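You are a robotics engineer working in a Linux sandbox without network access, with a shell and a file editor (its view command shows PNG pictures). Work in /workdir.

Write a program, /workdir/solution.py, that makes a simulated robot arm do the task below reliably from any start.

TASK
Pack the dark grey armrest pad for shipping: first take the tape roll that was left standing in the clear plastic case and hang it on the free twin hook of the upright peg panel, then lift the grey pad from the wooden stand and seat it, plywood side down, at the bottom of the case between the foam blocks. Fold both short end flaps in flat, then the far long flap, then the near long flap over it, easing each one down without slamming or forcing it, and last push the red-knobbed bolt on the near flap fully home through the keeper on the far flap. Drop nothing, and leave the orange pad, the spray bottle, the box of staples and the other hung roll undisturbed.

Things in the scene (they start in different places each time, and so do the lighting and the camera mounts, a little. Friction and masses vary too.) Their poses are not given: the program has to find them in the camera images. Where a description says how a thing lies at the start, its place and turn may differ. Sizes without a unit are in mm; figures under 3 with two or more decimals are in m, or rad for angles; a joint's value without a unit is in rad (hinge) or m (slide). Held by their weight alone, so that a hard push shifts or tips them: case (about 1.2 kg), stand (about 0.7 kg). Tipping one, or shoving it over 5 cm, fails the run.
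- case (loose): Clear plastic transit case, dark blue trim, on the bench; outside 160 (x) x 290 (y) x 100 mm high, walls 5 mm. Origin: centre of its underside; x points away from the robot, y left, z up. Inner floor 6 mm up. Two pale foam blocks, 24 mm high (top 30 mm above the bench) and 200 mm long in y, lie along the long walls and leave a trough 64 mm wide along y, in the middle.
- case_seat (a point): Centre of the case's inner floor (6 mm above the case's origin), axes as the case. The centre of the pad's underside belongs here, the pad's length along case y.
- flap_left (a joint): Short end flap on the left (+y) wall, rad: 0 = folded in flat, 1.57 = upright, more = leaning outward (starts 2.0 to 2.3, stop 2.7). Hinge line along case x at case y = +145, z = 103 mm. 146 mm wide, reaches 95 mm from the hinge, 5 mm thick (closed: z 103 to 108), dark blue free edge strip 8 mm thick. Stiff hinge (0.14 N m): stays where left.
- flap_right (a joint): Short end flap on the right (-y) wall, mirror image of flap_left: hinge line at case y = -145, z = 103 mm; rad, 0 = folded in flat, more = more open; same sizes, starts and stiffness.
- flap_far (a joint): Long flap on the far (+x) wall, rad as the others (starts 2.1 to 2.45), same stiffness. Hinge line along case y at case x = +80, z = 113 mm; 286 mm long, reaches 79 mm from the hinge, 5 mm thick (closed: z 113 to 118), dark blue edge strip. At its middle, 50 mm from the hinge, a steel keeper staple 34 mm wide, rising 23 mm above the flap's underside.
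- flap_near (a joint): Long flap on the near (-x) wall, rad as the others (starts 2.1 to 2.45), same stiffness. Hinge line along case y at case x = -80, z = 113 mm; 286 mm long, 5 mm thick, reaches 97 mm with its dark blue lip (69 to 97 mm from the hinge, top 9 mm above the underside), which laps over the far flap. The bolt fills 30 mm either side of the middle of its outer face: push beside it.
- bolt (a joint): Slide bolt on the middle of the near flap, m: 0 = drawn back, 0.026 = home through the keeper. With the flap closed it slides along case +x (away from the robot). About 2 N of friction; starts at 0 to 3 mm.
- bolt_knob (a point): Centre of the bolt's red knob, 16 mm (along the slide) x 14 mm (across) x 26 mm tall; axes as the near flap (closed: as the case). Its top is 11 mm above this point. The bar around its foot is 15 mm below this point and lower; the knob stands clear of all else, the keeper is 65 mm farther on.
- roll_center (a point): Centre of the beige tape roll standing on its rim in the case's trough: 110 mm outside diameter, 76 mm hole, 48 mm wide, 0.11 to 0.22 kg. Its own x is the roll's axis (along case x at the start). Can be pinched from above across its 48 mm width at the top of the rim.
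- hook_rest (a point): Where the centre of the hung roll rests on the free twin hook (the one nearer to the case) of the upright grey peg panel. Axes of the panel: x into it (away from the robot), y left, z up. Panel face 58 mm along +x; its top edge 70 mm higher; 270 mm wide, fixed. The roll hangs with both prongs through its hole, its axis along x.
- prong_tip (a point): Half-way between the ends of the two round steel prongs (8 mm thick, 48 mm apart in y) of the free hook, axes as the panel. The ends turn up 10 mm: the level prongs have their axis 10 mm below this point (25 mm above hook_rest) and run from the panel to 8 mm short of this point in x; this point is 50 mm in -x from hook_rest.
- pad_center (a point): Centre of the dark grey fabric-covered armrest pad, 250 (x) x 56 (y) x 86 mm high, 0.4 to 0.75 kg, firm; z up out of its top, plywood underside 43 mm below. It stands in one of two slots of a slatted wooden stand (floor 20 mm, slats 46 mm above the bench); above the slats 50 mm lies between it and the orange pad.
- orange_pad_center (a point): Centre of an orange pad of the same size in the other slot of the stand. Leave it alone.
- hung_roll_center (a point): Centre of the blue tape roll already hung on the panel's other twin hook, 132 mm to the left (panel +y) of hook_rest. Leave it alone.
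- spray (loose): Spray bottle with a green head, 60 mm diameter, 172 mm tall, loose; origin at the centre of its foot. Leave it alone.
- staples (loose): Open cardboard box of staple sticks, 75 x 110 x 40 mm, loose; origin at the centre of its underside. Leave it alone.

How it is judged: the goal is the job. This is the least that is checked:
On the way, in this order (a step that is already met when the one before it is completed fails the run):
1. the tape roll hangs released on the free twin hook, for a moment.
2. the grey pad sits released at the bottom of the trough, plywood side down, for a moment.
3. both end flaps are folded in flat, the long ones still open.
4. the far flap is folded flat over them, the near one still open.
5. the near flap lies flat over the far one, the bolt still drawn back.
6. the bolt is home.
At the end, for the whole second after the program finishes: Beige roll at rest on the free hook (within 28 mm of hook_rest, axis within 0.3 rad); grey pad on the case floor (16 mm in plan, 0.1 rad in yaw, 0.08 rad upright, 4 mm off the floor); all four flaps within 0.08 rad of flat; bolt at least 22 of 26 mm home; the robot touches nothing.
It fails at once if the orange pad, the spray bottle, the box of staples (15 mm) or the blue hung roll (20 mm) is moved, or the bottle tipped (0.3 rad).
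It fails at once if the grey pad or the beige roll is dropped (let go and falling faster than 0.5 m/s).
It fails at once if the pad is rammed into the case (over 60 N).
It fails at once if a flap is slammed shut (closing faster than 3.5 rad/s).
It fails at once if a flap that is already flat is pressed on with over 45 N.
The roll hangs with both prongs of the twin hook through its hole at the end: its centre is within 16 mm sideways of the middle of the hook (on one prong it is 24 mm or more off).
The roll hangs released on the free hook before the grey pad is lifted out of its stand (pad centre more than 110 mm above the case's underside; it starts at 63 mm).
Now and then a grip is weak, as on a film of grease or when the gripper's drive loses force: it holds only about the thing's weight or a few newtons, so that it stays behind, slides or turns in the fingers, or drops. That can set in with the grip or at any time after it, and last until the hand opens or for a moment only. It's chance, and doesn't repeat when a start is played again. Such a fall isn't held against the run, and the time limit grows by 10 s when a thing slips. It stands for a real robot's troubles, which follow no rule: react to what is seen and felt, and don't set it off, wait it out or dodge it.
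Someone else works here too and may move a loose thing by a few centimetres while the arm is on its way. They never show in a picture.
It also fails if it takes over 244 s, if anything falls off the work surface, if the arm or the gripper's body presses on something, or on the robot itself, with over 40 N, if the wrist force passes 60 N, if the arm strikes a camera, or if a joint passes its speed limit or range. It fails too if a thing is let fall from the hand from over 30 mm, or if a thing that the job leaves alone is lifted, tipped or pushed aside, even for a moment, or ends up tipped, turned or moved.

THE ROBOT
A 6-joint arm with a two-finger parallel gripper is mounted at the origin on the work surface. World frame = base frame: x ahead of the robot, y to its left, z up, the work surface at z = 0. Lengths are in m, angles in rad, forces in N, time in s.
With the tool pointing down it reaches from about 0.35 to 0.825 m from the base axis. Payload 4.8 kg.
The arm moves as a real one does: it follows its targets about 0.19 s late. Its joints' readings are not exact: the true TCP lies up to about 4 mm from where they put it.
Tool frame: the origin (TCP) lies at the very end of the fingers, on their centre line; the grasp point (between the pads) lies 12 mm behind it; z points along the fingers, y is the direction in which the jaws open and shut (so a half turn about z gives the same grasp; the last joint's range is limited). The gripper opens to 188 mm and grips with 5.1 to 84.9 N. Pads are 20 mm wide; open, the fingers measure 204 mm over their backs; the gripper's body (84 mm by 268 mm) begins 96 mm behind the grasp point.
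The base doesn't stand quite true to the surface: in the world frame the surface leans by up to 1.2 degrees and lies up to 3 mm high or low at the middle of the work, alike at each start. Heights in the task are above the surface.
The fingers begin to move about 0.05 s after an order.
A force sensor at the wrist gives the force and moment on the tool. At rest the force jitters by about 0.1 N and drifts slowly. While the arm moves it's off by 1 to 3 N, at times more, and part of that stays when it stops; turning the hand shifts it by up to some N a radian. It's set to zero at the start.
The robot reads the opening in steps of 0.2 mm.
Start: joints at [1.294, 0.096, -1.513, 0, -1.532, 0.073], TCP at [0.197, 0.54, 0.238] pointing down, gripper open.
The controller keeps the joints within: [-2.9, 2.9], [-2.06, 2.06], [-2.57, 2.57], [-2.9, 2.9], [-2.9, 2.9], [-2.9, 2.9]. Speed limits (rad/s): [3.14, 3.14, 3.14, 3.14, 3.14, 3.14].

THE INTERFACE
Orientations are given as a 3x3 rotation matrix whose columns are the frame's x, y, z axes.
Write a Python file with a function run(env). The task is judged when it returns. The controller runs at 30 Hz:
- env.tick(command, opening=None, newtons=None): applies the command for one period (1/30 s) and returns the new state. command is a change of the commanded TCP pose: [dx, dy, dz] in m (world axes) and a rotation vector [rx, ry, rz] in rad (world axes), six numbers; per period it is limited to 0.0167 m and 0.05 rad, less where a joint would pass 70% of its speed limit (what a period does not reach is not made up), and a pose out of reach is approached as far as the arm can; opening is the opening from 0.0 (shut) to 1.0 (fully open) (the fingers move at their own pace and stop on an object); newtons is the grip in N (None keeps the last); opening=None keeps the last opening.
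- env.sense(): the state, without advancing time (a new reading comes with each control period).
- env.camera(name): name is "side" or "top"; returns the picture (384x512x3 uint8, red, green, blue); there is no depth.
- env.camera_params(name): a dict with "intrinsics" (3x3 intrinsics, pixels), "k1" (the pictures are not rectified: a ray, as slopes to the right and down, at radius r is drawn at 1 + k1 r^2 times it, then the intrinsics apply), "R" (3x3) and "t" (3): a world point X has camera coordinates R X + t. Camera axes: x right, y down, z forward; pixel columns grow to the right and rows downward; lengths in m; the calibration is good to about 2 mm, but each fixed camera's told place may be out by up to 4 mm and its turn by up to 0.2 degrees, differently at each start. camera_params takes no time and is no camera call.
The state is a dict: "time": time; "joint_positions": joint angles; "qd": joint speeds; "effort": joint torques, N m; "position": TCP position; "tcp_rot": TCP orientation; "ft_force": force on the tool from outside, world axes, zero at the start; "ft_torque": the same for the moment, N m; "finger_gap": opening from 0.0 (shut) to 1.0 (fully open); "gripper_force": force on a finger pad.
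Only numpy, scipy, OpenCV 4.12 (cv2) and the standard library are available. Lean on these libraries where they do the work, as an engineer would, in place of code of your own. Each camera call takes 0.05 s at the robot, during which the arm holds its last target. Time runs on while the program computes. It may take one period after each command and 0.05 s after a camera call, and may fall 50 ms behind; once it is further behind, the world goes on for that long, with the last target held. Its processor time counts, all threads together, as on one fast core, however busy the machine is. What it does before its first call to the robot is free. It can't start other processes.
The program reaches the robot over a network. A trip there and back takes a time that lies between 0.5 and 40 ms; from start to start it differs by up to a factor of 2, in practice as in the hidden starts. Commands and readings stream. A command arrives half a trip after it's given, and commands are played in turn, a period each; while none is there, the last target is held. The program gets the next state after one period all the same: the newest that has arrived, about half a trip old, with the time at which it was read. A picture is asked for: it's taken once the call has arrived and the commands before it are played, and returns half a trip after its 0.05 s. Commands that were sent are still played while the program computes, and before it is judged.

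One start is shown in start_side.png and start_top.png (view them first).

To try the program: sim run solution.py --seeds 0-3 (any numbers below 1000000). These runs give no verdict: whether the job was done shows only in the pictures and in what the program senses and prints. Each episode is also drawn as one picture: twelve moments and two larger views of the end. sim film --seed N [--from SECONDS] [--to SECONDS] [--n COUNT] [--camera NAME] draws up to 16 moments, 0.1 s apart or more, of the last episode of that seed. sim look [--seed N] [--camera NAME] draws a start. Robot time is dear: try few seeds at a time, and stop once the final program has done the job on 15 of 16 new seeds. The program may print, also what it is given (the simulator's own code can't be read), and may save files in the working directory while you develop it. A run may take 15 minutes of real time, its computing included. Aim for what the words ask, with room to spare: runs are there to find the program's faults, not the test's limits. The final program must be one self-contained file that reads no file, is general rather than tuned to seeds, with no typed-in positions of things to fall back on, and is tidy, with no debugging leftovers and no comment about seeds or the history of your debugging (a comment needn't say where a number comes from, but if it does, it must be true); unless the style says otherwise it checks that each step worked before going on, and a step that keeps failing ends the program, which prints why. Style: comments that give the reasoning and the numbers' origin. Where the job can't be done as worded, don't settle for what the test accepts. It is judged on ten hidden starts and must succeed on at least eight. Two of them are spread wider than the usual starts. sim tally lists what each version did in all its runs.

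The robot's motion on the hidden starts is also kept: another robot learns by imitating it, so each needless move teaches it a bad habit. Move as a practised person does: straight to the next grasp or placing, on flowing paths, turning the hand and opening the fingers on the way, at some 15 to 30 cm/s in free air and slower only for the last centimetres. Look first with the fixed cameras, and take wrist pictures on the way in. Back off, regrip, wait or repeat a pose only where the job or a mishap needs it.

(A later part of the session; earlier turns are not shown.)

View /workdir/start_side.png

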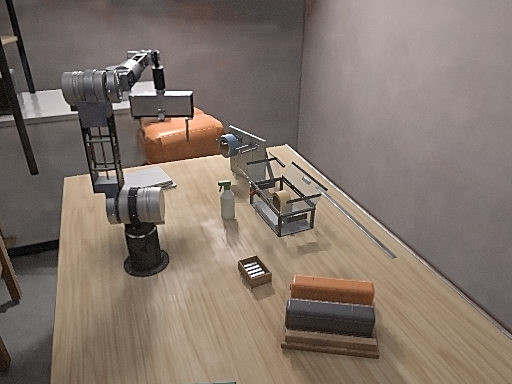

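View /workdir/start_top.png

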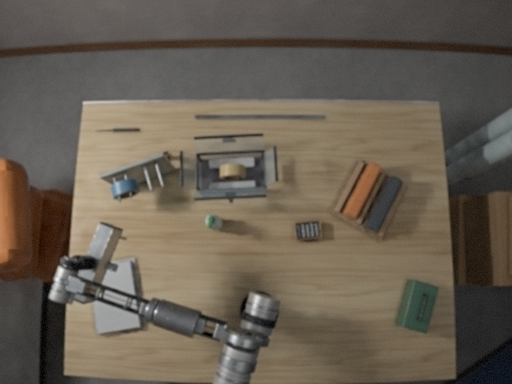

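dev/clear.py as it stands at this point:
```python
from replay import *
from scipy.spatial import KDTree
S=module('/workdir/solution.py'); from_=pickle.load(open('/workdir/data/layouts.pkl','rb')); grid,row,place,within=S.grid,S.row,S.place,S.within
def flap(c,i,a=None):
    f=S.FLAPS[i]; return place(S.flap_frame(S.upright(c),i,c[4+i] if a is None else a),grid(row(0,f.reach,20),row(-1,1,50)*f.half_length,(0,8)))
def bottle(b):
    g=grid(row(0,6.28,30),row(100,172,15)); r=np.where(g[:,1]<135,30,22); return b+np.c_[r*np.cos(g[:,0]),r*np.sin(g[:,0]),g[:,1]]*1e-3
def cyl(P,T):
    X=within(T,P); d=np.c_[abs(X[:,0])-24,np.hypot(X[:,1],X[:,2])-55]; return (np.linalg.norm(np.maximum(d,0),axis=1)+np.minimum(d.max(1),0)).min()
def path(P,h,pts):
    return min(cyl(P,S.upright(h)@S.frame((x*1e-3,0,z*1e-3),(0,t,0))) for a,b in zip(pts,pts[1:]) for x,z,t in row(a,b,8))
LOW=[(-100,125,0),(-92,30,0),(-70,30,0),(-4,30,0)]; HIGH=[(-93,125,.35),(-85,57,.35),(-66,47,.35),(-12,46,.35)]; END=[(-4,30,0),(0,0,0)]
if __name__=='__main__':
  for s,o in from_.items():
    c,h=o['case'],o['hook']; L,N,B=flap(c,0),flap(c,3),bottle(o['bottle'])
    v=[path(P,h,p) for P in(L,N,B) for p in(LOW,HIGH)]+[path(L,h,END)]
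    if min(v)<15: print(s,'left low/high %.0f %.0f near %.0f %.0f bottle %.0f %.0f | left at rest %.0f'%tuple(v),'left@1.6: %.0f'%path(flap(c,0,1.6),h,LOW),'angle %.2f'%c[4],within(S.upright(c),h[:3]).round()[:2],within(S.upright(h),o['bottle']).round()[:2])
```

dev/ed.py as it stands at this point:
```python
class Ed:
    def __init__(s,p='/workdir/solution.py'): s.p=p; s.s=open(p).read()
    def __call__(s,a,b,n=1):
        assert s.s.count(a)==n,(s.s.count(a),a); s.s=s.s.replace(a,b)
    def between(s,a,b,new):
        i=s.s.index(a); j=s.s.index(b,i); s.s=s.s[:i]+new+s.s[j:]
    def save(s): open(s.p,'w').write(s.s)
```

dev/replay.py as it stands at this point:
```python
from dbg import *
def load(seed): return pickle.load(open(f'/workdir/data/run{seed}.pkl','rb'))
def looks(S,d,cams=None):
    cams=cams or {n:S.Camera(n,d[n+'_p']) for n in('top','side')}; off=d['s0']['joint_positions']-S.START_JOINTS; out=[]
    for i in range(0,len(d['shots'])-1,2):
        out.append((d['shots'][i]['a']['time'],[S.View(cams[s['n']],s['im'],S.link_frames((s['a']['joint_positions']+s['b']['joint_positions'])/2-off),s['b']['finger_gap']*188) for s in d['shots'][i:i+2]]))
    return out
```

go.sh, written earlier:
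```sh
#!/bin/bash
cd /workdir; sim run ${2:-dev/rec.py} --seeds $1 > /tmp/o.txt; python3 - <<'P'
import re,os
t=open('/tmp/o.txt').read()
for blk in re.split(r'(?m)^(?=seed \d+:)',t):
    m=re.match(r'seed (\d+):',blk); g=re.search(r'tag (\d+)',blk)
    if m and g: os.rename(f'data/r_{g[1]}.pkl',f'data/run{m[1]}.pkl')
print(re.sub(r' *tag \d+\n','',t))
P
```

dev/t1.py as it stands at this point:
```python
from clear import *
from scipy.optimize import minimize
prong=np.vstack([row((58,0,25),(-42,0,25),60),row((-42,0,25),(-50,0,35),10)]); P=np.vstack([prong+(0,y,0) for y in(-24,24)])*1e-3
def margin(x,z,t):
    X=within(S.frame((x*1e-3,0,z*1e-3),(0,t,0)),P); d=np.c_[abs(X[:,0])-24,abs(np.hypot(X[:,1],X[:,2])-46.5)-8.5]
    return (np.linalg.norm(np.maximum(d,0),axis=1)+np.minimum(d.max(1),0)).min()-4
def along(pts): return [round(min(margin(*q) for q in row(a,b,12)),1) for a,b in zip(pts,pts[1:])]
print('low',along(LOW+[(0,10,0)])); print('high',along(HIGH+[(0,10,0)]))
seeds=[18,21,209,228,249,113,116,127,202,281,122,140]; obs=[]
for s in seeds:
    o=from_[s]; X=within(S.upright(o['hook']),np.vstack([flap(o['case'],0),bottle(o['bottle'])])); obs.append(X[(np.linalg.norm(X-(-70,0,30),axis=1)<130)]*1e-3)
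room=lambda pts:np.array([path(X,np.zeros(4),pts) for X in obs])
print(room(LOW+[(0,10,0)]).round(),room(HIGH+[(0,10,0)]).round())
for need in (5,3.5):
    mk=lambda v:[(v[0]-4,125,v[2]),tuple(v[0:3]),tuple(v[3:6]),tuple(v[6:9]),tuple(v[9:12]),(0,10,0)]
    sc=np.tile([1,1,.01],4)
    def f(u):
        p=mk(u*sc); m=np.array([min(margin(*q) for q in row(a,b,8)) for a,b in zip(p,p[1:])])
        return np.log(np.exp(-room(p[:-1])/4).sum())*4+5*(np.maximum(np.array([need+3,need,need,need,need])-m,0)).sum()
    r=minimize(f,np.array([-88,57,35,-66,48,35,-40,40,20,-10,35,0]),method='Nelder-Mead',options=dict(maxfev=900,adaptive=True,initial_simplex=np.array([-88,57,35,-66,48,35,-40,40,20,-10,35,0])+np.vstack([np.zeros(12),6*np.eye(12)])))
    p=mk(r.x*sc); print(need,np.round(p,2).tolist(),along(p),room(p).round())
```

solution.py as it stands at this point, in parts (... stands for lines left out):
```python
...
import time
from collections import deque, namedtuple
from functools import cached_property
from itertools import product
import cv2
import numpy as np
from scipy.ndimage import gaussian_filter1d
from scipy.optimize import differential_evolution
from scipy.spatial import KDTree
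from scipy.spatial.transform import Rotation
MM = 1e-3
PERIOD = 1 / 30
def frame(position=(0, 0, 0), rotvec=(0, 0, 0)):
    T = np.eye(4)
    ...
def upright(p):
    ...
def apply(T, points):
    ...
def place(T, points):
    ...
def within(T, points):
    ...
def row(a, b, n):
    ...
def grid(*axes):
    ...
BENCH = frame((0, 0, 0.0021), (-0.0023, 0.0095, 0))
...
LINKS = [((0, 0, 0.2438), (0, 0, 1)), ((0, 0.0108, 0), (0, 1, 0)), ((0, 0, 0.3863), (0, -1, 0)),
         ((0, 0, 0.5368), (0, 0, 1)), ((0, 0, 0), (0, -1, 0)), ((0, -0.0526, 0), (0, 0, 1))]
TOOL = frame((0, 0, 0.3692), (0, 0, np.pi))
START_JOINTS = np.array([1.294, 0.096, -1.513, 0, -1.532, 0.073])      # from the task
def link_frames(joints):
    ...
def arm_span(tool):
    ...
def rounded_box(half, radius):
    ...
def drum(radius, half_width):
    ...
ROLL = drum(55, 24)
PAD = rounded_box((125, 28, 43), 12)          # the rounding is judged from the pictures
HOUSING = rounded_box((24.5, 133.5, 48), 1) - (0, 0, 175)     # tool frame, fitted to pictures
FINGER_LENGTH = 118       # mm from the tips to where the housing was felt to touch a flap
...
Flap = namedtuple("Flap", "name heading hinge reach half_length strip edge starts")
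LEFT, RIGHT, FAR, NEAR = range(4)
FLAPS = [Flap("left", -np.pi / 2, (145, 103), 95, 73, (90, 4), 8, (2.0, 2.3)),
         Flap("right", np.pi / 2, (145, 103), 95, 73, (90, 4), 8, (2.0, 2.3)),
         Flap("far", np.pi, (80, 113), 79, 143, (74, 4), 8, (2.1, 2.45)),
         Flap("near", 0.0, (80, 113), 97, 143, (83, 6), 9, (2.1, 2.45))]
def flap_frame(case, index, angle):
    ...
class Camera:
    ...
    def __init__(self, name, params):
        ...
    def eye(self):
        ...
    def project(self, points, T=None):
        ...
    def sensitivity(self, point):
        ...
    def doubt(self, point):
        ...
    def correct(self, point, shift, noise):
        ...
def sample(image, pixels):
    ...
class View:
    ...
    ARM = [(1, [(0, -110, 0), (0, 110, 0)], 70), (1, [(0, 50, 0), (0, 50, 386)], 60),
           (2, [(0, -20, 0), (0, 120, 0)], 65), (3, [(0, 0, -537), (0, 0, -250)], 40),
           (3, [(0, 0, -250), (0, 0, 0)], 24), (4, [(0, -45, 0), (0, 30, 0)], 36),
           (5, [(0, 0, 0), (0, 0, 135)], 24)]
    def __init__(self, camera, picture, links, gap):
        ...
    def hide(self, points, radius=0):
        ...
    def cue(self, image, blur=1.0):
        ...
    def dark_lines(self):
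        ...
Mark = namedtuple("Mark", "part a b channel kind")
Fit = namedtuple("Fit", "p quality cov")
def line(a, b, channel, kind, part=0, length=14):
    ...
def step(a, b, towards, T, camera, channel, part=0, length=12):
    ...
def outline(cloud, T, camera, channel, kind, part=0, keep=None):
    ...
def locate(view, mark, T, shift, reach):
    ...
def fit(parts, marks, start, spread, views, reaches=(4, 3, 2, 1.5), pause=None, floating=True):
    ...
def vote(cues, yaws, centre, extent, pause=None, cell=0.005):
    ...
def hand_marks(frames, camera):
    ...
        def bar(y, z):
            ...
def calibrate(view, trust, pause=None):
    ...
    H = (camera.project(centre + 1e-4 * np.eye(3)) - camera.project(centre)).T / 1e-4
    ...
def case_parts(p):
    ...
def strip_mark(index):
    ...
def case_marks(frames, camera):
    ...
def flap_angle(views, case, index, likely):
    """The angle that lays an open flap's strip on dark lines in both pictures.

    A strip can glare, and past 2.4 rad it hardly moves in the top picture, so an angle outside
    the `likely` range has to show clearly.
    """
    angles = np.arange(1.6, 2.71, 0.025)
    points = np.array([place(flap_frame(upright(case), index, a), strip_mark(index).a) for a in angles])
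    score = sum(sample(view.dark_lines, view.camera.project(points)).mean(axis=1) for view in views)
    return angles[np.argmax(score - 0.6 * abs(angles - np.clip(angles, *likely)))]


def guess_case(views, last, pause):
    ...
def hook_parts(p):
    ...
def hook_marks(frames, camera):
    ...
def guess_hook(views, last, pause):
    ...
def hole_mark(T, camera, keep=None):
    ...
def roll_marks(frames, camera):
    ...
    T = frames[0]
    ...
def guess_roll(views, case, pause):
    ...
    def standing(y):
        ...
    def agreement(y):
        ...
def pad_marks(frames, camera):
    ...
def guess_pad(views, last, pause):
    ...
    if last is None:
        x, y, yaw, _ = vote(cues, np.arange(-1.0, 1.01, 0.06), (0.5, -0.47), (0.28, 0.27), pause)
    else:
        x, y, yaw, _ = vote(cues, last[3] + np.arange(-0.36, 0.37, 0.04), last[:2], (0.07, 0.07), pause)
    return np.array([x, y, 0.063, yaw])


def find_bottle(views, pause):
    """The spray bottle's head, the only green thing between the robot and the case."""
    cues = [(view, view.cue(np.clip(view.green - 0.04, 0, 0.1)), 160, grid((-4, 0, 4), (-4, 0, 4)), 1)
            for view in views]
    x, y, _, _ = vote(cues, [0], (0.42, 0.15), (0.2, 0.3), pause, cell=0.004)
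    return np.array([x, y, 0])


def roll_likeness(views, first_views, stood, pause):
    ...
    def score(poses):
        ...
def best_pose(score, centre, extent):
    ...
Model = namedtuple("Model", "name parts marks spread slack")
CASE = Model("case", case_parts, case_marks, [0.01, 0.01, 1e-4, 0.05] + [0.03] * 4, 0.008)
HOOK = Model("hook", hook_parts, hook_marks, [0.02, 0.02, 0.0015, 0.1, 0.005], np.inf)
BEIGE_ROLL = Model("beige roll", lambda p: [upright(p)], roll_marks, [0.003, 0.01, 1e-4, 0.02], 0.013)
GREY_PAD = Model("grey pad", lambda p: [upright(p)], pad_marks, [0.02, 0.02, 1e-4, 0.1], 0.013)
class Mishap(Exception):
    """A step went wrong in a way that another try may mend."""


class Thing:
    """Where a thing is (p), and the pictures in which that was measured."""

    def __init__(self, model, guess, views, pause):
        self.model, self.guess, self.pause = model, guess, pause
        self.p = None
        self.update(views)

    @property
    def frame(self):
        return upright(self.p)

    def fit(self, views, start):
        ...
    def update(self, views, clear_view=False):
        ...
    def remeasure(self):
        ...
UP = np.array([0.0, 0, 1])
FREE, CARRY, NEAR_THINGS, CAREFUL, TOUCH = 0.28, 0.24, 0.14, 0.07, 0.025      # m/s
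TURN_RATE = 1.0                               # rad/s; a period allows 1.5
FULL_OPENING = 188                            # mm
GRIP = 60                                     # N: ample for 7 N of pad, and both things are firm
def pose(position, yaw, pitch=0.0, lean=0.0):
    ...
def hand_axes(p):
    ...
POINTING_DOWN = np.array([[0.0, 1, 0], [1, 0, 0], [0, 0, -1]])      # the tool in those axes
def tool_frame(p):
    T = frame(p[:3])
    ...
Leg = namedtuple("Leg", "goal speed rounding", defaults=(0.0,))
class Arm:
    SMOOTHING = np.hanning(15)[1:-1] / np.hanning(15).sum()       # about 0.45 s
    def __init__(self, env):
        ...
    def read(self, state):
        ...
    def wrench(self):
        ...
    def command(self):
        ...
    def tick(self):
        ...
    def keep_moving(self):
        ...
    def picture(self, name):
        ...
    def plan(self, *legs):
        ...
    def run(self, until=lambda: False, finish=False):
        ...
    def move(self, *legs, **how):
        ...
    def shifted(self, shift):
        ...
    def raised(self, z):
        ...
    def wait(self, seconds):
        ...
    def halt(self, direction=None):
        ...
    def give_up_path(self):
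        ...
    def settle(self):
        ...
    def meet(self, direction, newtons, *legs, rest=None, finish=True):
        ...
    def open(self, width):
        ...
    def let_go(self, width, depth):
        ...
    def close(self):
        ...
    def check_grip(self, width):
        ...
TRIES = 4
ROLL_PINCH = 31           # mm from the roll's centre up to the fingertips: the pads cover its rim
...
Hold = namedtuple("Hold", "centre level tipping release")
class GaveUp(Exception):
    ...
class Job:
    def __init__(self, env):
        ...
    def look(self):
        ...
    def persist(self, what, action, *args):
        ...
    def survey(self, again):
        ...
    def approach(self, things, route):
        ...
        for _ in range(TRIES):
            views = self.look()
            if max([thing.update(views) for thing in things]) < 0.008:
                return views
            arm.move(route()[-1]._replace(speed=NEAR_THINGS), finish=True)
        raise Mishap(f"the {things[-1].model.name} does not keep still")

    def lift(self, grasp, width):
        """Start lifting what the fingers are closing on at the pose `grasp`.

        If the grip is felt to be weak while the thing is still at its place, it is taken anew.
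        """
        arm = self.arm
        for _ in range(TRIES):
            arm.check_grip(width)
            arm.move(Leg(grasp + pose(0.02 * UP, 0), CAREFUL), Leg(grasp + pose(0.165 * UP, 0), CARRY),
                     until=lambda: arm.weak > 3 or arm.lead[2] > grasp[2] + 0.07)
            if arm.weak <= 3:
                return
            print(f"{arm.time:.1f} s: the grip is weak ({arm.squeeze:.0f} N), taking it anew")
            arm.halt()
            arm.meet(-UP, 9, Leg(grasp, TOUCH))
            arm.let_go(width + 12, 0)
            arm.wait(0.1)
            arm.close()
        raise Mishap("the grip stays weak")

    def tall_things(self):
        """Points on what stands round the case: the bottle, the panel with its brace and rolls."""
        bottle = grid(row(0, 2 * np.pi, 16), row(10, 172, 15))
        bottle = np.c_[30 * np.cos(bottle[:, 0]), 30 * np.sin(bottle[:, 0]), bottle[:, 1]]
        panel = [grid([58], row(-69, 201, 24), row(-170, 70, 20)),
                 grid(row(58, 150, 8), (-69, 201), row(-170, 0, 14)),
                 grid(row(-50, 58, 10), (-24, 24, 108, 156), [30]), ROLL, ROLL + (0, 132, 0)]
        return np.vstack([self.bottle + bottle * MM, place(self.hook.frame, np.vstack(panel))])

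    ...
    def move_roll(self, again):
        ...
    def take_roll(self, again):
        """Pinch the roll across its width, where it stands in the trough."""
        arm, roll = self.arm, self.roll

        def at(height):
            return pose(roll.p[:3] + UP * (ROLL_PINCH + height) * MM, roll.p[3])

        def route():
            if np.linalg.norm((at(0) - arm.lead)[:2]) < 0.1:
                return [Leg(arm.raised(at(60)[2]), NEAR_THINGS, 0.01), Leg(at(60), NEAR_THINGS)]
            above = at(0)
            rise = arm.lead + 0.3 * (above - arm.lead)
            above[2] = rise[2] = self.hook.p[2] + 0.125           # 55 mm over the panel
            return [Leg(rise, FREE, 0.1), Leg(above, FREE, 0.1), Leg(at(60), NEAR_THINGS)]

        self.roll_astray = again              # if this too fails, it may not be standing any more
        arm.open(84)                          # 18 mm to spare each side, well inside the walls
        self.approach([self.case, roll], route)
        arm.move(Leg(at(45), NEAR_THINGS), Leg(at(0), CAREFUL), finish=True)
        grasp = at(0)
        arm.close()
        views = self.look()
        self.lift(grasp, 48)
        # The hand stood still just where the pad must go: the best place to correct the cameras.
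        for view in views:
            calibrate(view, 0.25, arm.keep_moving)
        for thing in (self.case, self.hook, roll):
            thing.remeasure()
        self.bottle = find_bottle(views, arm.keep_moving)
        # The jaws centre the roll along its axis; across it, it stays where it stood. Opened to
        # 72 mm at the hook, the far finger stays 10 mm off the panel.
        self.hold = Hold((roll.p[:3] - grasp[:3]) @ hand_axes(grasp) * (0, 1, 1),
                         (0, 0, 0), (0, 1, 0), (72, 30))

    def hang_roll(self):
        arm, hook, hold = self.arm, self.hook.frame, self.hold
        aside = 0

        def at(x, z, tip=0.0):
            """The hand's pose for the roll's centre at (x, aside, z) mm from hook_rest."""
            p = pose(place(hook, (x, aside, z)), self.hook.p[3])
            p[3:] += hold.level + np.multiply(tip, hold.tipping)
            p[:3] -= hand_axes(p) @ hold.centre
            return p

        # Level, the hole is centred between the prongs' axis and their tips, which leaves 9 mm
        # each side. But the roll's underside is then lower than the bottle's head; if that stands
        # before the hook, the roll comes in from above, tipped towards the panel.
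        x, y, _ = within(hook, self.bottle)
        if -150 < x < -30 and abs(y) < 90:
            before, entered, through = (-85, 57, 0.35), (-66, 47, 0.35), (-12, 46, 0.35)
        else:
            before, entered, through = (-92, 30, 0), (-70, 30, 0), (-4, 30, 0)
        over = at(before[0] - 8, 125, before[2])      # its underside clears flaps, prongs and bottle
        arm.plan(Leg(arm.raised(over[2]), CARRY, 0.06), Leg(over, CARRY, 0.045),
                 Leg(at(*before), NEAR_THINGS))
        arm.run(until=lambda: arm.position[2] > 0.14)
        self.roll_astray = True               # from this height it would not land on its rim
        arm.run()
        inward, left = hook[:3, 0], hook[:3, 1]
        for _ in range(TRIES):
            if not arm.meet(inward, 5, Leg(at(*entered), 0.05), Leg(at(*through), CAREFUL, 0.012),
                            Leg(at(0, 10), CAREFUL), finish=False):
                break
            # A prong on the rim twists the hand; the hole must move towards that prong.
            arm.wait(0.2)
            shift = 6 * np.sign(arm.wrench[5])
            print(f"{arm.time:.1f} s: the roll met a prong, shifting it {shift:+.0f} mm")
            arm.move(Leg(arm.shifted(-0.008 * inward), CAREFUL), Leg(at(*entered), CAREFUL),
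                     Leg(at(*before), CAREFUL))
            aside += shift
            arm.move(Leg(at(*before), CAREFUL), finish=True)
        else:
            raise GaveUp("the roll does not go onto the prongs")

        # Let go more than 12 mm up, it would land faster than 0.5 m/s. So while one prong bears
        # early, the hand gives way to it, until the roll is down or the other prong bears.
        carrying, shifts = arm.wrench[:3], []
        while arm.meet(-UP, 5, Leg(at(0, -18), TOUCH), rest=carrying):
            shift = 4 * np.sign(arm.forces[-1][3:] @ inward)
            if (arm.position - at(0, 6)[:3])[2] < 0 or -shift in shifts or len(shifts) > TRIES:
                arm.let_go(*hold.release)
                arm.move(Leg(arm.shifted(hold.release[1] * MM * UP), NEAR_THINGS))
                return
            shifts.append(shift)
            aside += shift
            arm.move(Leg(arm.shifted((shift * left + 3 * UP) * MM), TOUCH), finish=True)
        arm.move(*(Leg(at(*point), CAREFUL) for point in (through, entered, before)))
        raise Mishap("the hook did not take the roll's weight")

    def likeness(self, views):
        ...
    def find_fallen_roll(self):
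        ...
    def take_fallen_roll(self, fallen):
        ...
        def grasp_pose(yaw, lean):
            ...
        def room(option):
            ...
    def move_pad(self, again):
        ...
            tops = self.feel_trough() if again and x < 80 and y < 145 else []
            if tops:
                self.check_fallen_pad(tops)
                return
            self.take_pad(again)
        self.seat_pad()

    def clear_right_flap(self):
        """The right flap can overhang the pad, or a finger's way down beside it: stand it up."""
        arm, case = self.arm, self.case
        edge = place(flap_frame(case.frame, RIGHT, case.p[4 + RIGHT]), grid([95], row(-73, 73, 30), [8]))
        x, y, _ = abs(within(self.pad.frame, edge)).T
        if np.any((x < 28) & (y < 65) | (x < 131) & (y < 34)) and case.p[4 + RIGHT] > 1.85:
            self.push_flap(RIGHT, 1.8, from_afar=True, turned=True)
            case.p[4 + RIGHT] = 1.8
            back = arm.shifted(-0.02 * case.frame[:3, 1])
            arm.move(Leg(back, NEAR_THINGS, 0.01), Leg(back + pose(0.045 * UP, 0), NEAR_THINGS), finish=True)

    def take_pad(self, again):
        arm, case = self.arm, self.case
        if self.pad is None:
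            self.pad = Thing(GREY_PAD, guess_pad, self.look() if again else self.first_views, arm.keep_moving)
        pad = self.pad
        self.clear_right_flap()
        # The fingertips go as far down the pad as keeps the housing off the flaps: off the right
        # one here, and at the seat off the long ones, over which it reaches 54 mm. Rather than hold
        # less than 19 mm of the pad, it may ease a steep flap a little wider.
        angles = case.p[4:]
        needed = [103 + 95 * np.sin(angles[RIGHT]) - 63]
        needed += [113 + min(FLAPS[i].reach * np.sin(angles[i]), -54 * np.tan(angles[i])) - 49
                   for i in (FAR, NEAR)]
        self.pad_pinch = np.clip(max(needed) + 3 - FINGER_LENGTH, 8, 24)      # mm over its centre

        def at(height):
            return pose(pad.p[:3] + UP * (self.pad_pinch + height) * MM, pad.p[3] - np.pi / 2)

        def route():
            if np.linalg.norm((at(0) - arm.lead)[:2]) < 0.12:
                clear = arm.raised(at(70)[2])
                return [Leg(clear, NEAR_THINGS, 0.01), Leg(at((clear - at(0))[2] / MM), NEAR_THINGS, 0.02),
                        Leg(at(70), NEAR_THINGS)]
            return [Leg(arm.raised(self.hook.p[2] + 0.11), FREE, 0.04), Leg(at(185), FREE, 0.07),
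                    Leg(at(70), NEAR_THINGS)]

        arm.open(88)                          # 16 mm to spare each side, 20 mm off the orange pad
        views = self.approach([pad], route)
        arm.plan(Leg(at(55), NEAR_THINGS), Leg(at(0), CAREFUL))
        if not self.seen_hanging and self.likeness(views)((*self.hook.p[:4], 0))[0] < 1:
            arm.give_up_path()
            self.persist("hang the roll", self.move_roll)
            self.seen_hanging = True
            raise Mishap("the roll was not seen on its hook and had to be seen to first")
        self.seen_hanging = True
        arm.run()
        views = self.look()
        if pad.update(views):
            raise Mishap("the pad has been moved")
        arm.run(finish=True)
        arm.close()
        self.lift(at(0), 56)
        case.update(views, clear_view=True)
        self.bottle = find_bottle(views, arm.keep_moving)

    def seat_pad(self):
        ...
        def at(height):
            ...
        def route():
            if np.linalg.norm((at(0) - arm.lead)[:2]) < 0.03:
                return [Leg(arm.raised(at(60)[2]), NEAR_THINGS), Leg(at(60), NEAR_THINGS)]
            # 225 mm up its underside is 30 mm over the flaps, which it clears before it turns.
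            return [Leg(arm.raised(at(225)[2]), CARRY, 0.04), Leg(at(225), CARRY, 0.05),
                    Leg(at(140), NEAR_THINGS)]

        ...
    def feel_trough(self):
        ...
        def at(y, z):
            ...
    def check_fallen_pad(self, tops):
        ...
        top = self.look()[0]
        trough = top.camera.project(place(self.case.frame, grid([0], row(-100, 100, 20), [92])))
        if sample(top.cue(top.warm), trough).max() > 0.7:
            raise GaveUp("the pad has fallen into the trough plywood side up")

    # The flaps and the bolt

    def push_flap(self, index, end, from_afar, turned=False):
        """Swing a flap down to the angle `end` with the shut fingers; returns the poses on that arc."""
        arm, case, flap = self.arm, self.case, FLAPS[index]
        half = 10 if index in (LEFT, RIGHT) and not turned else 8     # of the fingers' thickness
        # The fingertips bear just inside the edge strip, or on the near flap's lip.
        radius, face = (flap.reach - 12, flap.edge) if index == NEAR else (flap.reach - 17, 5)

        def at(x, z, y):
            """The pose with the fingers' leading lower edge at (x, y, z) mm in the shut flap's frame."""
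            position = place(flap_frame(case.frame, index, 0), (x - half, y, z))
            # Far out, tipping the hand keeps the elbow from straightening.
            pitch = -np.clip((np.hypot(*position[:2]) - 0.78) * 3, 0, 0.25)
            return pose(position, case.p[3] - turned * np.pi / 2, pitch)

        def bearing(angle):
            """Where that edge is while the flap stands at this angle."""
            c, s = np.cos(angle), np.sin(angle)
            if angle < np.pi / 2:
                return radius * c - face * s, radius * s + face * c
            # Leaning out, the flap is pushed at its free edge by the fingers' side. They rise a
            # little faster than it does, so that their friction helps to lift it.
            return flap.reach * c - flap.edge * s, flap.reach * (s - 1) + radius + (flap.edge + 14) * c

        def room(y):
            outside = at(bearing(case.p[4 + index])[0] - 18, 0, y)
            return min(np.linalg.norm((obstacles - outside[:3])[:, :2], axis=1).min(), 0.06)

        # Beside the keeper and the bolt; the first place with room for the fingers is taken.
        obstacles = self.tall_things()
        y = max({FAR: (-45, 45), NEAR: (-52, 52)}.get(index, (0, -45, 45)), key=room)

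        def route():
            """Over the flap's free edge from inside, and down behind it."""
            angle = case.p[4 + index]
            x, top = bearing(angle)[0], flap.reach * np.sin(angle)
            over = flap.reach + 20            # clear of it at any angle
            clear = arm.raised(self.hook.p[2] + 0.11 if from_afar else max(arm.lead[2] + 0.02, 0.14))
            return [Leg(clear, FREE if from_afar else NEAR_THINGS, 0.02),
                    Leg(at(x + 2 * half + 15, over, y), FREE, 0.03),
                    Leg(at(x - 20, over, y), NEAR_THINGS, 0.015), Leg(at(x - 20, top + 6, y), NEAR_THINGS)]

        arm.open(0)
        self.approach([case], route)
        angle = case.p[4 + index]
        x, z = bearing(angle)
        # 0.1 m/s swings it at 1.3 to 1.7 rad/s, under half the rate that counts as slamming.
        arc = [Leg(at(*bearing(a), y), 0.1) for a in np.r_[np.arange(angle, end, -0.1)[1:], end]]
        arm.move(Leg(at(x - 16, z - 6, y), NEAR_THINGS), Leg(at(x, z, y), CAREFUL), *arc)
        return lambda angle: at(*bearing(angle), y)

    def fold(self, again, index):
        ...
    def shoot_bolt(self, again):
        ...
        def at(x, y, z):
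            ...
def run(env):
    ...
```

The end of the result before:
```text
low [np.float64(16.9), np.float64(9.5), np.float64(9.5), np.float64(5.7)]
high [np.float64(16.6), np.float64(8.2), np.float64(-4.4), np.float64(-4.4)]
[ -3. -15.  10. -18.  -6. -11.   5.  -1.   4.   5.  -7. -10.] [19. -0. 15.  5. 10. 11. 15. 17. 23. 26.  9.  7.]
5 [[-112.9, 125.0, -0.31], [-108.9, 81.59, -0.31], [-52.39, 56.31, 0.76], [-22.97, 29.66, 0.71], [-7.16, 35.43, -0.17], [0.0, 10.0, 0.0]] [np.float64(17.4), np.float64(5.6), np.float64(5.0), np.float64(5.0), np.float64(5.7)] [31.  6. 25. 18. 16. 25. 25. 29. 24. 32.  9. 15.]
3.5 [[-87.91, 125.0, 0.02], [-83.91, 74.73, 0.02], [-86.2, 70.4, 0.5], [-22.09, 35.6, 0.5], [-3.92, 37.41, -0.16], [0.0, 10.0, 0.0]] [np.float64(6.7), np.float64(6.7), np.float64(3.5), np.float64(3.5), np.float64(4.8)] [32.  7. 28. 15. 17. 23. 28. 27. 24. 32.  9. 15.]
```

```bash
cd /workdir/dev; sed -i '/^for need/,$d; s/seeds=\[18,21,209,228,249,113,116,127,202,281,122,140\]/seeds=[18,21,209,228,249,113,116,127,236,264]/' t1.py; cat >> t1.py <<'E'
for p in ([(-88,125,.5),(-84,66,.5),(-55,50,.5),(-26,33,.5),(-4,32,0),(0,10,0)],
          [(-88,125,.5),(-84,66,.5),(-55,50,.5),(-34,37,.45),(-8,32,0.05),(0,10,0)],
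          [(-90,125,.5),(-86,68,.5),(-58,52,.5),(-30,35,.45),(-4,30,0),(0,10,0)],
          [(-90,125,.6),(-84,72,.6),(-56,53,.6),(-28,33,.55),(-4,30,0),(0,10,0)],
          [(-90,125,.5),(-86,67,.5),(-28,34,.5),(-4,30,0),(0,10,0)],
          [(-90,125,.4),(-86,61,.4),(-28,35,.4),(-4,30,0),(0,10,0)]):
    print(np.array(along(p)),room(p).round())
for s in (140,122,202,281,31):
    o=from_[s]; print(s,[round(path(flap(o['case'],0,a),o['hook'],LOW+[(0,0,0)])) for a in (1.8,1.7,1.6,1.5,1.4)])
E
python3 t1.py
```

```text
low [np.float64(16.9), np.float64(9.5), np.float64(9.5), np.float64(5.7)]
high [np.float64(16.6), np.float64(8.2), np.float64(-4.4), np.float64(-4.4)]
[ -3. -15.  10. -18.  -6. -11.   5.  -1.  11.   7.] [19. -0. 15.  5. 10. 11. 15. 17. 26. 27.]
[19.7  5.3  5.3  5.6  5.7] [29.  4. 27. 12. 14. 20. 26. 24. 32. 35.]
[19.7  5.3  5.3  5.7  5.7] [29.  3. 27. 11. 13. 20. 26. 23. 31. 35.]
[22.   5.6  5.2  6.   5.7] [29.  3. 27. 11. 13. 20. 26. 23. 31. 35.]
[23.5  6.   5.6  5.9  5.7] [32.  3. 32. 14. 14. 23. 31. 25. 33. 38.]
[21.7  5.6  5.8  5.7] [28.  3. 26. 12. 14. 20. 26. 24. 32. 35.]
[18.7  5.5  5.9  5.7] [24.  3. 20.  9. 12. 16. 20. 21. 29. 31.]
140 [0, 9, 18, 27, 36]
122 [12, 21, 30, 40, 49]
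202 [27, 36, 46, 55, 64]
281 [31, 40, 49, 59, 67]
31 [40, 49, 59, 68, 77]
```

```bash
cd /workdir/dev; cat > t1.py <<'E'
from clear import *
def box(P,T,lo,hi):
    X=within(T,P); d=np.maximum(np.subtract(lo,X),X-np.array(hi)); return (np.linalg.norm(np.maximum(d,0),axis=1)+np.minimum(d.max(1),0)).min()
class J: pass
for s,o in from_.items():
    c,h,p=o['case'].copy(),o['hook'],o['pad']; T=S.upright(p); msg=[]
    edge = place(S.flap_frame(S.upright(c), 1, c[5]), grid([95], row(-73, 73, 30), [8])); x, y, _ = abs(within(T, edge)).T
    if np.any((x < 28) & (y < 65) | (x < 131) & (y < 34)): msg.append('nudge R %.2f'%c[5]); c[5]=1.8
    if path(flap(c,0),h,LOW+[(0,0,0)])<12: msg.append('nudge L'); c[4]=1.6
    a=c[4:]; need=[103+95*np.sin(a[1])-63]+[113+min(S.FLAPS[i].reach*np.sin(a[i]),-54*np.tan(a[i]))-49 for i in(2,3)]; pin=np.clip(max(need)+3-118,8,24)
    for i in(1,2,3):
        P=flap(c,i); v=[box(P,T,(-125,-28,-43),(125,28,300)),box(P,T,(-12,-59,pin),(12,59,300)),box(P,T,(-25,-134,pin+118),(25,134,400)),box(P,T,(-60,-15,pin+108),(60,15,400))]
        if min(v[:2])<10 or min(v[2:])<2.5: msg.append('%s pad/finger/housing/bracket %s'%(S.FLAPS[i].name,np.round(v)))
    j=J(); j.bottle=o['bottle']; j.hook=J(); j.hook.frame=S.upright(h); O=S.Job.tall_things(j); O=O[O[:,2]>0.11]
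    for i,ys in((0,(0,-45,45)),(2,(-45,45)),(3,(-52,52))):
        f=S.FLAPS[i]; x=f.reach*np.cos(a[i])-f.edge*np.sin(a[i]); F=S.flap_frame(S.upright(c),i,0); half=10 if i==0 else 8
        r=[box(O,F,(x-20-2*half-3,y-14,10),(x,y+14,300)) for y in ys]
        if max(r)<25: msg.append('finger %s %s'%(f.name,np.round(r)))
    # finger behind the right flap against the two pads' places
    x=95*np.cos(a[1])-8*np.sin(a[1])
    if msg: print(s,*msg,sep=' | ')
E
python3 t1.py
```

```text
2 | nudge R 2.22
202 | nudge L
220 | finger left [20. 17.  9.]
256 | finger left [-10.  11.   6.]
278 | finger left [11. -4.  8.]
281 | nudge L
102 | finger left [ 9. 15. 16.]
116 | finger left [ 3. 16.  5.]
122 | nudge L
131 | nudge R 2.08
140 | nudge L
```

```bash
cd /workdir/dev; cat > t1.py <<'E'
from clear import *
ims=[]
for s in (256,278):
    o=from_[s]; vs=static(S,s); [S.calibrate(v,.6) for v in vs]; H=S.upright(o['hook']); print(within(H,place(S.flap_frame(S.upright(o['case']),0,o['case'][4]),grid([95],(-73,0,73),[8]))).round())
    for v in vs:
        c=v.camera.project(place(H,(60,-60,-50))).astype(int); lo=c-[55,42]; Z=8
        im=cv2.warpAffine(np.ascontiguousarray(v.picture[:,:,::-1]),np.array([[Z,0,-lo[0]*Z],[0,Z,-lo[1]*Z]],float),(110*Z,84*Z),flags=cv2.INTER_CUBIC)
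        for p in v.camera.project(place(H,np.vstack([grid((58,108,158),[-69],(-175,)),grid([58],[-69],(-100,-50,0,70))]))): cv2.circle(im,tuple(((p-lo)*Z).astype(int).tolist()),3,(0,0,255),1)
        ims.append(im)
sheet(ims,'/tmp/a.png',2)
E
python3 t1.py
```

View /tmp/a.png

```text
[[-100.  -64.   -5.]
 [ -31.  -87.   -5.]
 [  38. -111.   -5.]]
[[ -65.  -83.   -2.]
 [   5. -105.   -2.]
 [  75. -127.   -2.]]
```

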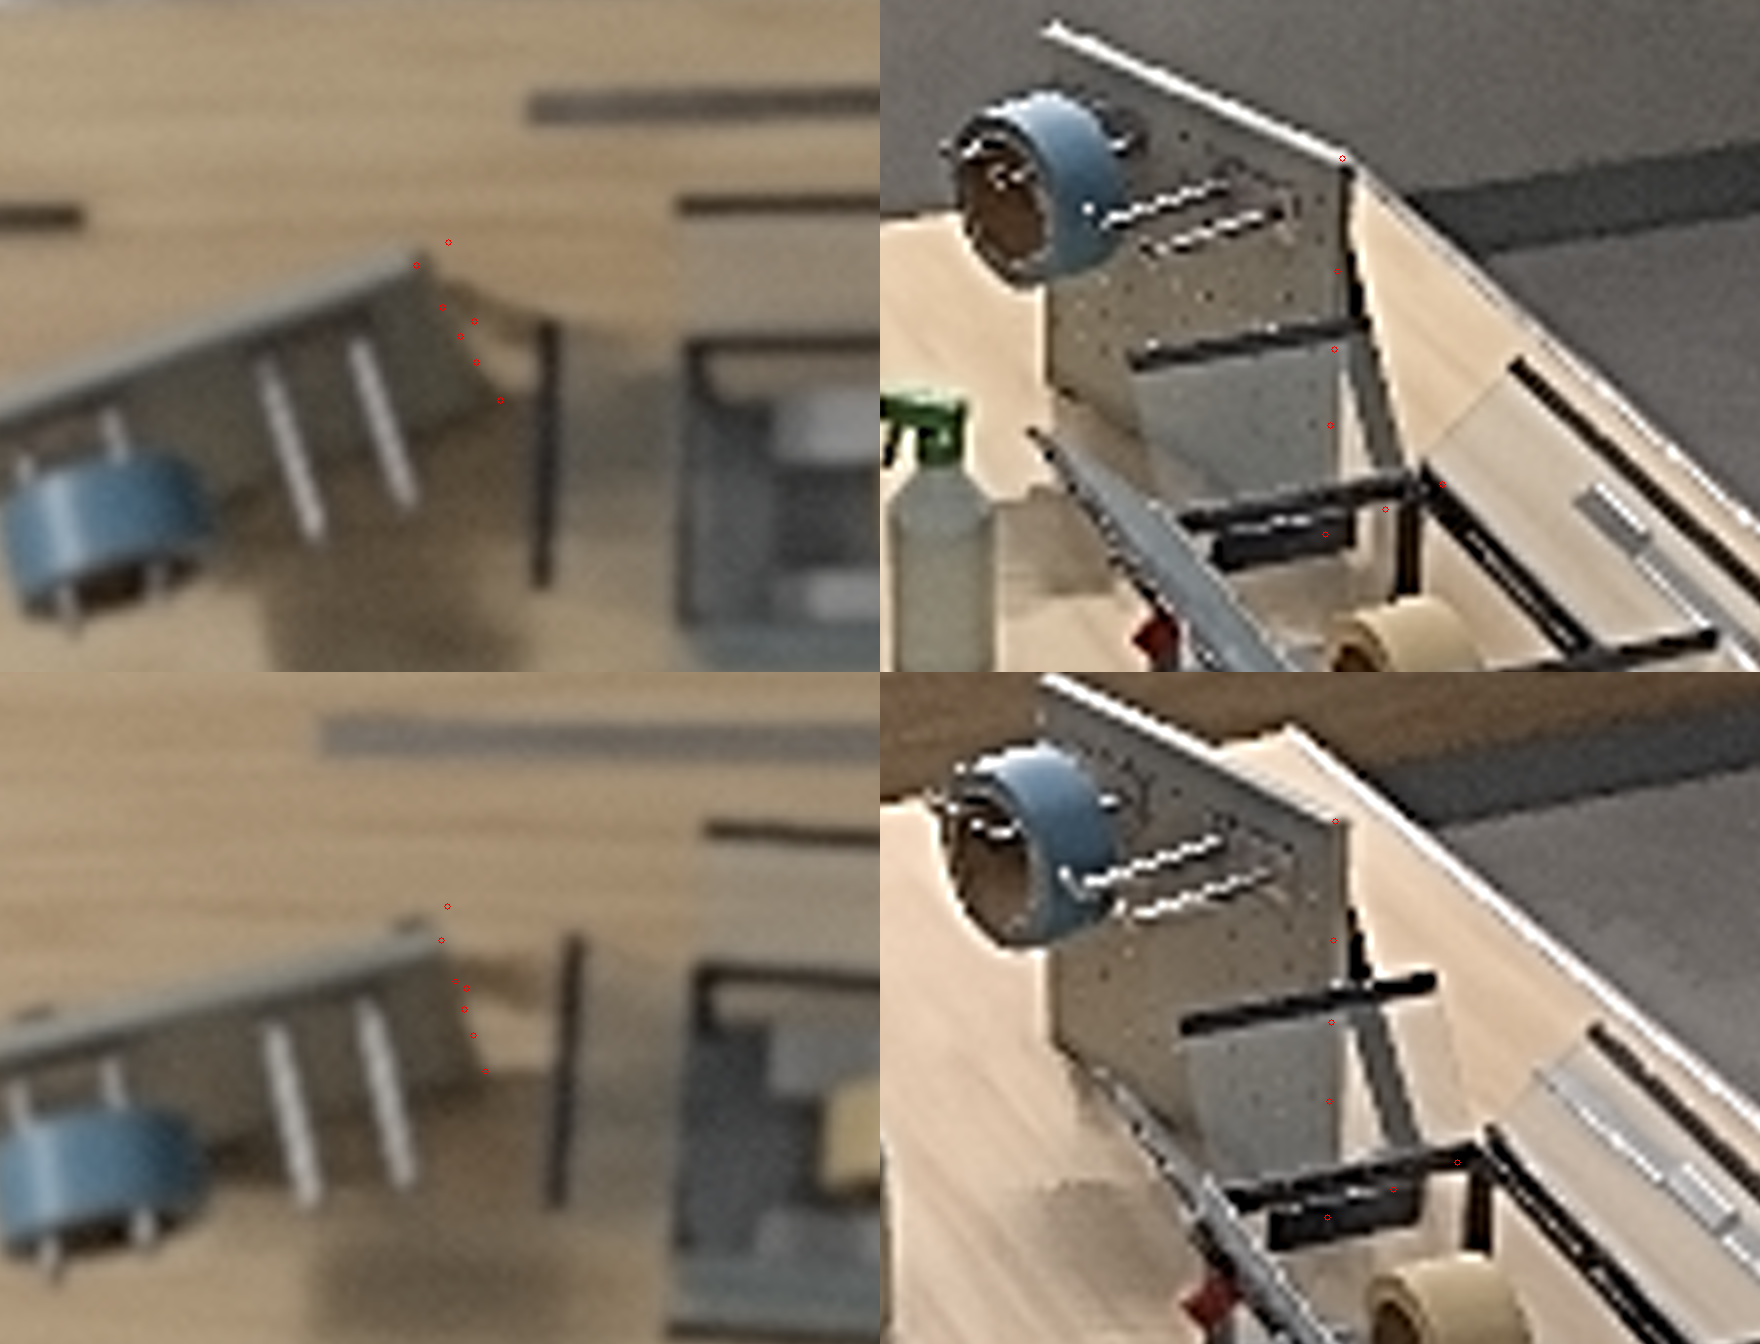

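```bash
cd /workdir/dev && python3 - <<'E'
from ed import Ed
e=Ed()
e("np.arange(1.6, 2.71, 0.025)","np.arange(1.5, 2.71, 0.025)")
e('''                          views, pause)

    def approach''','''                          views, pause)
        self.bottle = find_bottle(views, pause)

    def approach''')
e('''    def lift(self, grasp''','''    def hop(self, goal):
        """A route to a goal close by: up to its height at least, level across, and down to it."""
        clear = self.arm.raised(goal[2])
        return [Leg(clear, NEAR_THINGS, 0.01), Leg(goal + pose(UP * (clear - goal)[2], 0), NEAR_THINGS, 0.02),
                Leg(goal, NEAR_THINGS)]

    def lift(self, grasp''')
e('''        panel = [grid([58], row(-69, 201, 24), row(-170, 70, 20)),
                 grid(row(58, 150, 8), (-69, 201), row(-170, 0, 14)),
''','''        panel = [grid((58, 66), row(-69, 201, 24), row(-170, 70, 20)),
                 *(row((66, y, 30), (150, y, -170), 18) for y in (-60, 192)),
''')
e("the panel with its brace and rolls","the panel with its braces and rolls")
e('''            if np.linalg.norm((at(0) - arm.lead)[:2]) < 0.1:
                return [Leg(arm.raised(at(60)[2]), NEAR_THINGS, 0.01), Leg(at(60), NEAR_THINGS)]
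''','''            if np.linalg.norm((at(0) - arm.lead)[:2]) < 0.28:
                return self.hop(at(60))
''')
e('''        self.roll_astray = again              # if''','''        # The left flap can lean into the roll's way onto the hook, where it needs 12 mm to spare.
        x, y, z = within(self.hook.frame, self.flap_edge(LEFT)).T
        if np.any((-136 < x) & (x < 36) & (np.hypot(y, z - np.clip(z, 0, 125)) < 55 + 12)):
            self.stand_flap_up(LEFT, 1.6)
        self.roll_astray = again              # if''')
e('''        if -150 < x < -30 and abs(y) < 90:
            before, entered, through = (-85, 57, 0.35), (-66, 47, 0.35), (-12, 46, 0.35)
        else:
            before, entered, through = (-92, 30, 0), (-70, 30, 0), (-4, 30, 0)
        over = at(before[0] - 8, 125, before[2])      # its underside clears flaps, prongs and bottle
''','''        if -165 < x < -30 and abs(y) < 100:
            before, entered = (-86, 67, 0.5), (-28, 34, 0.5)
        else:
            before, entered = (-92, 30, 0), (-70, 30, 0)
        through = (-4, 30, 0)
        over = at(before[0] - 6, 125, before[2])      # its underside clears flaps, prongs and bottle
''')
e('''        # before the hook, the roll comes in from above, tipped towards the panel.
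''','''        # before the hook, the roll is tipped towards the panel and slid down along its own axis,
        # on a line worked out to leave 5 mm round the prongs.
''')
e.between("    def clear_right_flap","    def take_pad","")
e('''        self.clear_right_flap()
''','''        # The right flap can overhang the pad, or a finger's way down beside it.
        x, y, _ = abs(within(pad.frame, self.flap_edge(RIGHT))).T
        if np.any((x < 28) & (y < 65) | (x < 131) & (y < 34)):
            self.stand_flap_up(RIGHT, 1.8)
''')
e('''                clear = arm.raised(at(70)[2])
                return [Leg(clear, NEAR_THINGS, 0.01), Leg(at((clear - at(0))[2] / MM), NEAR_THINGS, 0.02),
                        Leg(at(70), NEAR_THINGS)]
''','''                return self.hop(at(70))
''')
e("np.linalg.norm((at(0) - arm.lead)[:2]) < 0.12:","np.linalg.norm((at(0) - arm.lead)[:2]) < 0.16:")
e('''                return [Leg(arm.raised(at(60)[2]), NEAR_THINGS), Leg(at(60), NEAR_THINGS)]
''','''                return self.hop(at(60))
''')
e('''    def push_flap(self, index, end, from_afar, turned=False):''','''    def flap_edge(self, index):
        flap = FLAPS[index]
        return place(flap_frame(self.case.frame, index, self.case.p[4 + index]),
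                     grid([flap.reach], row(-1, 1, 30) * flap.half_length, [flap.edge]))

    def stand_flap_up(self, index, angle):
        """Raise an end flap that is in the way, with the hand turned as for the grasp that follows."""
        arm, case = self.arm, self.case
        if case.p[4 + index] < angle + 0.05:
            return
        self.push_flap(index, angle, from_afar=True, turned=index == RIGHT)
        case.p[4 + index] = angle
        back = arm.shifted(-0.012 * flap_frame(case.frame, index, 0)[:3, 0])
        arm.move(Leg(back, CAREFUL, 0.01), Leg(np.r_[back[:2], 0.225, back[3:]], NEAR_THINGS),
                 finish=True, until=lambda: arm.position[2] > 0.205)      # upright, it is 0.2 m tall

    def push_flap(self, index, end, from_afar, turned=False):''')
e('''            return flap.reach * c - flap.edge * s, flap.reach * (s - 1) + radius + (flap.edge + 14) * c
''','''            z = flap.reach * (s - 1) + radius + (flap.edge + 14) * c
            lowest = 36 if index == LEFT else 6       # on the left the housing must pass over the panel
            return flap.reach * c - flap.edge * s, max(z, lowest)
''')
e('''        obstacles = self.tall_things()
        y = max({FAR: (-45, 45), NEAR: (-52, 52)}.get(index, (0, -45, 45)), key=room)
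''','''        obstacles = self.tall_things()
        obstacles = obstacles[obstacles[:, 2] > 0.11]
        y = max({FAR: (-45, 45), NEAR: (-52, 52, -90, 90)}.get(index, (0, -28, 28, -55, 55)), key=room)
''')
e('''            over = flap.reach + 20            # clear of it at any angle
            clear = arm.raised(self.hook.p[2] + 0.11 if from_afar else max(arm.lead[2] + 0.02, 0.14))
''','''            if from_afar:                     # 40 mm over the panel
                over, clear = 285 - flap.hinge[1], arm.raised(0.285)
            else:                             # clear of the flap at any angle
                over, clear = flap.reach + 20, arm.raised(max(arm.lead[2] + 0.02, 0.14))
''')
e.save()
E
cd ..; dev/go.sh 140,122,21,256,278,131
```

```text
seed 140: ran (51.66 s, 0.05 s of it while the program computed)
  peaks (forces smoothed over 0.04 s; joint_speed as a share of its limit): {'wrist_N': 16.72, 'joint_speed': 0.29}
  printed:
    41.8 MOVED case 8.6
    Packed in 50.3 s.
    hang(0.2 -0.5 0.5) hangs 2.95 seat(0.3 -0.1 -0.4) z107.5 z107.5 z117.6 z121.6 shoo(-29.1 0.5 142.6)
    peak F 17 at 31.4, qd 0.92, |q| [1.3 0.6 2.  0.  1.7 1.7], min q 0.69
seed 122: ran (50.48 s, 0.05 s of it while the program computed)
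  peaks (forces smoothed over 0.04 s; joint_speed as a share of its limit): {'wrist_N': 13.9, 'joint_speed': 0.29}
  printed:
    Packed in 49.1 s.
    hang(0.3 -1.4 -0.0) hangs 2.97 seat(0.5 -0.3 0.0) z107.5 z107.5 z117.6 z121.5 shoo(-24.3 0.5 142.6)
    peak F 14 at 14.4, qd 0.92, |q| [1.3 0.6 2.  0.  1.7 1.8], min q 0.67
seed 21: ran (51.38 s)
  peaks (forces smoothed over 0.04 s; joint_speed as a share of its limit): {'wrist_N': 13.67, 'joint_speed': 0.31}
  printed:
    6.3 s: the grip is weak (17 N), taking it anew
    7.7 s: the grip is weak (14 N), taking it anew
    Packed in 50.1 s.
    hang(-0.3 -1.5 0.3) hangs 2.91 seat(0.5 -0.3 -0.4) z107.7 z107.6 z117.6 z121.6 shoo(-26.3 1.0 142.7)
    peak F 14 at 32.3, qd 0.96, |q| [1.3 0.7 1.9 0.2 2.1 1.9], min q 0.79
seed 256: ran (50.5 s, 0.05 s of it while the program computed)
  peaks (forces smoothed over 0.04 s; joint_speed as a share of its limit): {'wrist_N': 13.99, 'joint_speed': 0.3}
  printed:
    Packed in 49.1 s.
    hang(0.2 -1.5 0.4) hangs 2.95 seat(0.2 -0.3 -0.1) z107.6 z107.6 z117.6 z121.6 shoo(-25.1 0.5 142.7)
    peak F 15 at 31.1, qd 0.94, |q| [1.3 0.7 2.  0.  1.7 1.8], min q 0.66
seed 278: ran (47.88 s, 0.05 s of it while the program computed)
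  peaks (forces smoothed over 0.04 s; joint_speed as a share of its limit): {'wrist_N': 12.9, 'joint_speed': 0.3}
  printed:
    Packed in 46.5 s.
    hang(0.6 -1.0 -0.5) hangs 3.09 seat(0.3 -0.0 -0.4) z107.6 z107.5 z117.6 z121.6 shoo(-26.0 0.4 142.6)
    peak F 14 at 23.0, qd 0.93, |q| [1.3 0.7 1.9 0.  1.7 1.9], min q 0.72
seed 131: ran (54.36 s)
  peaks (forces smoothed over 0.04 s; joint_speed as a share of its limit): {'wrist_N': 13.78, 'joint_speed': 0.28}
  printed:
    6.0 s: the grip is weak (7 N), taking it anew
    7.3 s: the grip is weak (6 N), taking it anew
    22.8 s: the grip is weak (16 N), taking it anew
    Packed in 53.0 s.
    hang(0.6 -1.2 -0.4) hangs 3.34 seat(0.3 -0.3 -0.3) z107.6 z107.5 z117.6 z121.6 shoo(-24.7 0.7 142.6)
    peak F 14 at 34.4, qd 0.88, |q| [1.3 0.6 2.  0.  1.7 1.9], min q 0.61
seed 21 drawn, picture: /workdir/pics/film_222_21.png
seed 122 drawn, picture: /workdir/pics/film_222_122.png
seed 131 drawn, picture: /workdir/pics/film_222_131.png
seed 140 drawn, picture: /workdir/pics/film_222_140.png
seed 256 drawn, picture: /workdir/pics/film_222_256.png
seed 278 drawn, picture: /workdir/pics/film_222_278.png
6 run
```

```bash
cd /workdir/dev; cat > t1.py <<'E'
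from replay import *
S=module('/workdir/solution.py')
for s in [2,21,30,31,32,33,34,35,36,37,122,131,140,256,278]:
    d=load(s); t=[e[0] for e in d['ev'] if e[1]=='>seat_pad'][0]; C=[e for e in d['ev'] if e[1]=='case']
    ref=[e for e in C if e[0]<=t][-1][2][0]; o=[]
    for k in sorted({e[3] for e in C if e[0]>t}):
        a,b=[e[2] for e in C if e[3]==k][:2]; r=a if a[1]>b[1]+.05 else b; dd=(r[0]-ref)[[0,1,3]]*(1e3,1e3,100)
        o.append('%4.1f %4.1f %4.1f q%.2f%s'%(*dd,r[1],'*' if r is a else ' '))
    print('%3d'%s,'|'.join(o))
E
python3 t1.py
```

```text
  2  0.9  1.5 -0.1 q0.89 | 0.2  1.0 -0.1 q0.93 | 0.9  3.4  0.3 q0.94 | 0.4  2.7  0.5 q0.87 | 1.6  1.4 -0.3 q0.87 | 1.5  2.0 -0.6 q0.90 
 21  0.5  0.1  0.1 q0.86 | 0.1 -1.1  0.0 q0.94 | 1.0  1.3  0.3 q0.94 | 0.6  0.3  0.3 q0.88 | 0.9 -0.7 -0.2 q0.84 | 1.1 -0.3 -0.6 q0.90 
 30 -0.4  0.9 -0.1 q0.87 |-0.4  0.1 -0.2 q0.93 |-0.2  1.8  0.2 q0.93 |-0.7  1.8  0.5 q0.86 |-0.1  0.3  0.2 q0.74 |-0.4  0.6  0.5 q0.69 
 31  0.5  0.6 -0.0 q0.86 |-0.1 -0.3 -0.2 q0.91 | 0.5  1.2 -0.1 q0.94 | 0.8  1.0 -0.2 q0.86 | 2.0  1.0 -0.7 q0.85 | 1.9  1.2 -0.6 q0.74 
 32  0.4 -0.0  0.0 q0.86 | 0.0 -0.3 -0.1 q0.90 | 0.5  0.9  0.3 q0.90 | 0.8  1.0  0.1 q0.87 | 2.4  0.7 -0.6 q0.82 | 1.9 -0.3 -1.1 q0.80 
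 33  0.4  0.4 -0.1 q0.77 | 0.0 -0.5 -0.1 q0.87 | 0.6  0.9  0.1 q0.84 | 0.3  0.5  0.2 q0.79 | 1.7  0.2 -0.3 q0.84 | 1.8  0.3 -1.0 q0.80 
 34  1.7  0.7 -0.1 q0.76 |-0.4 -0.9 -0.2 q0.80 | 1.1  2.2 -0.3 q0.84 | 0.3  1.7  0.1 q0.73 | 2.6  4.7 -0.2 q0.79 | 0.1  4.0 -0.1 q0.71 | 2.2  4.9 -0.2 q0.76 
 35  0.1  0.8  0.2 q0.86 |-0.1  0.1 -0.1 q0.94 |-0.1  1.1  0.1 q0.95 |-0.3  0.6  0.1 q0.85 | 0.7  0.7 -0.4 q0.70 | 0.6  0.1  0.4 q0.63 
 36  0.3  0.5  0.2 q0.86 |-0.1 -0.7 -0.2 q0.92 | 0.5  2.7  0.3 q0.92 | 0.7  2.3  0.1 q0.83 | 1.0  1.6 -0.0 q0.65 | 0.5  2.5  0.5 q0.63 
 37  0.2  0.7  0.4 q0.80 | 0.3 -0.2  0.2 q0.88 | 0.3  0.4  0.5 q0.90 |-0.1 -0.2  0.7 q0.80 | 1.4  2.3  0.3 q0.64 | 2.0  3.4  1.1 q0.72 
122  1.0 -0.1  0.0 q0.84 | 0.2 -0.7 -0.0 q0.88 | 0.5 -1.4  0.8 q0.93 | 0.5 -1.5  0.5 q0.85 | 1.8 -0.5 -0.1 q0.67 | 0.9  0.9  1.7 q0.68 
131  0.8  0.4  0.3 q0.85 | 0.2 -0.3  0.0 q0.89 | 0.8  0.5  0.3 q0.94 |-0.1 -0.1  0.9 q0.84 | 1.4  0.2  0.5 q0.67 | 0.9 -0.8 -0.0 q0.68 
140  0.5  0.1  0.1 q0.82 |-0.1 -1.1 -0.3 q0.86 | 0.5  0.7  0.1 q0.96 | 0.7  0.2  0.1 q0.80 | 3.5  7.8 -0.8 q0.73 | 3.7  8.6 -0.7 q0.73 | 5.8  8.3 -2.1 q0.67 
256  0.7  0.9 -0.0 q0.82 | 0.1  0.1 -0.1 q0.89 | 0.7  1.3  0.2 q0.97 | 0.6  0.8  0.0 q0.86 | 0.1 -0.0  0.1 q0.66 | 1.0  0.3  0.3 q0.68 
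278  0.9  1.8  0.3 q0.83 |-0.4 -0.6 -0.2 q0.91 | 0.3  0.9  0.3 q0.91 | 0.4  2.5  0.3 q0.85 | 1.7  2.1 -0.2 q0.76 | 1.8  3.1 -0.3 q0.79
```

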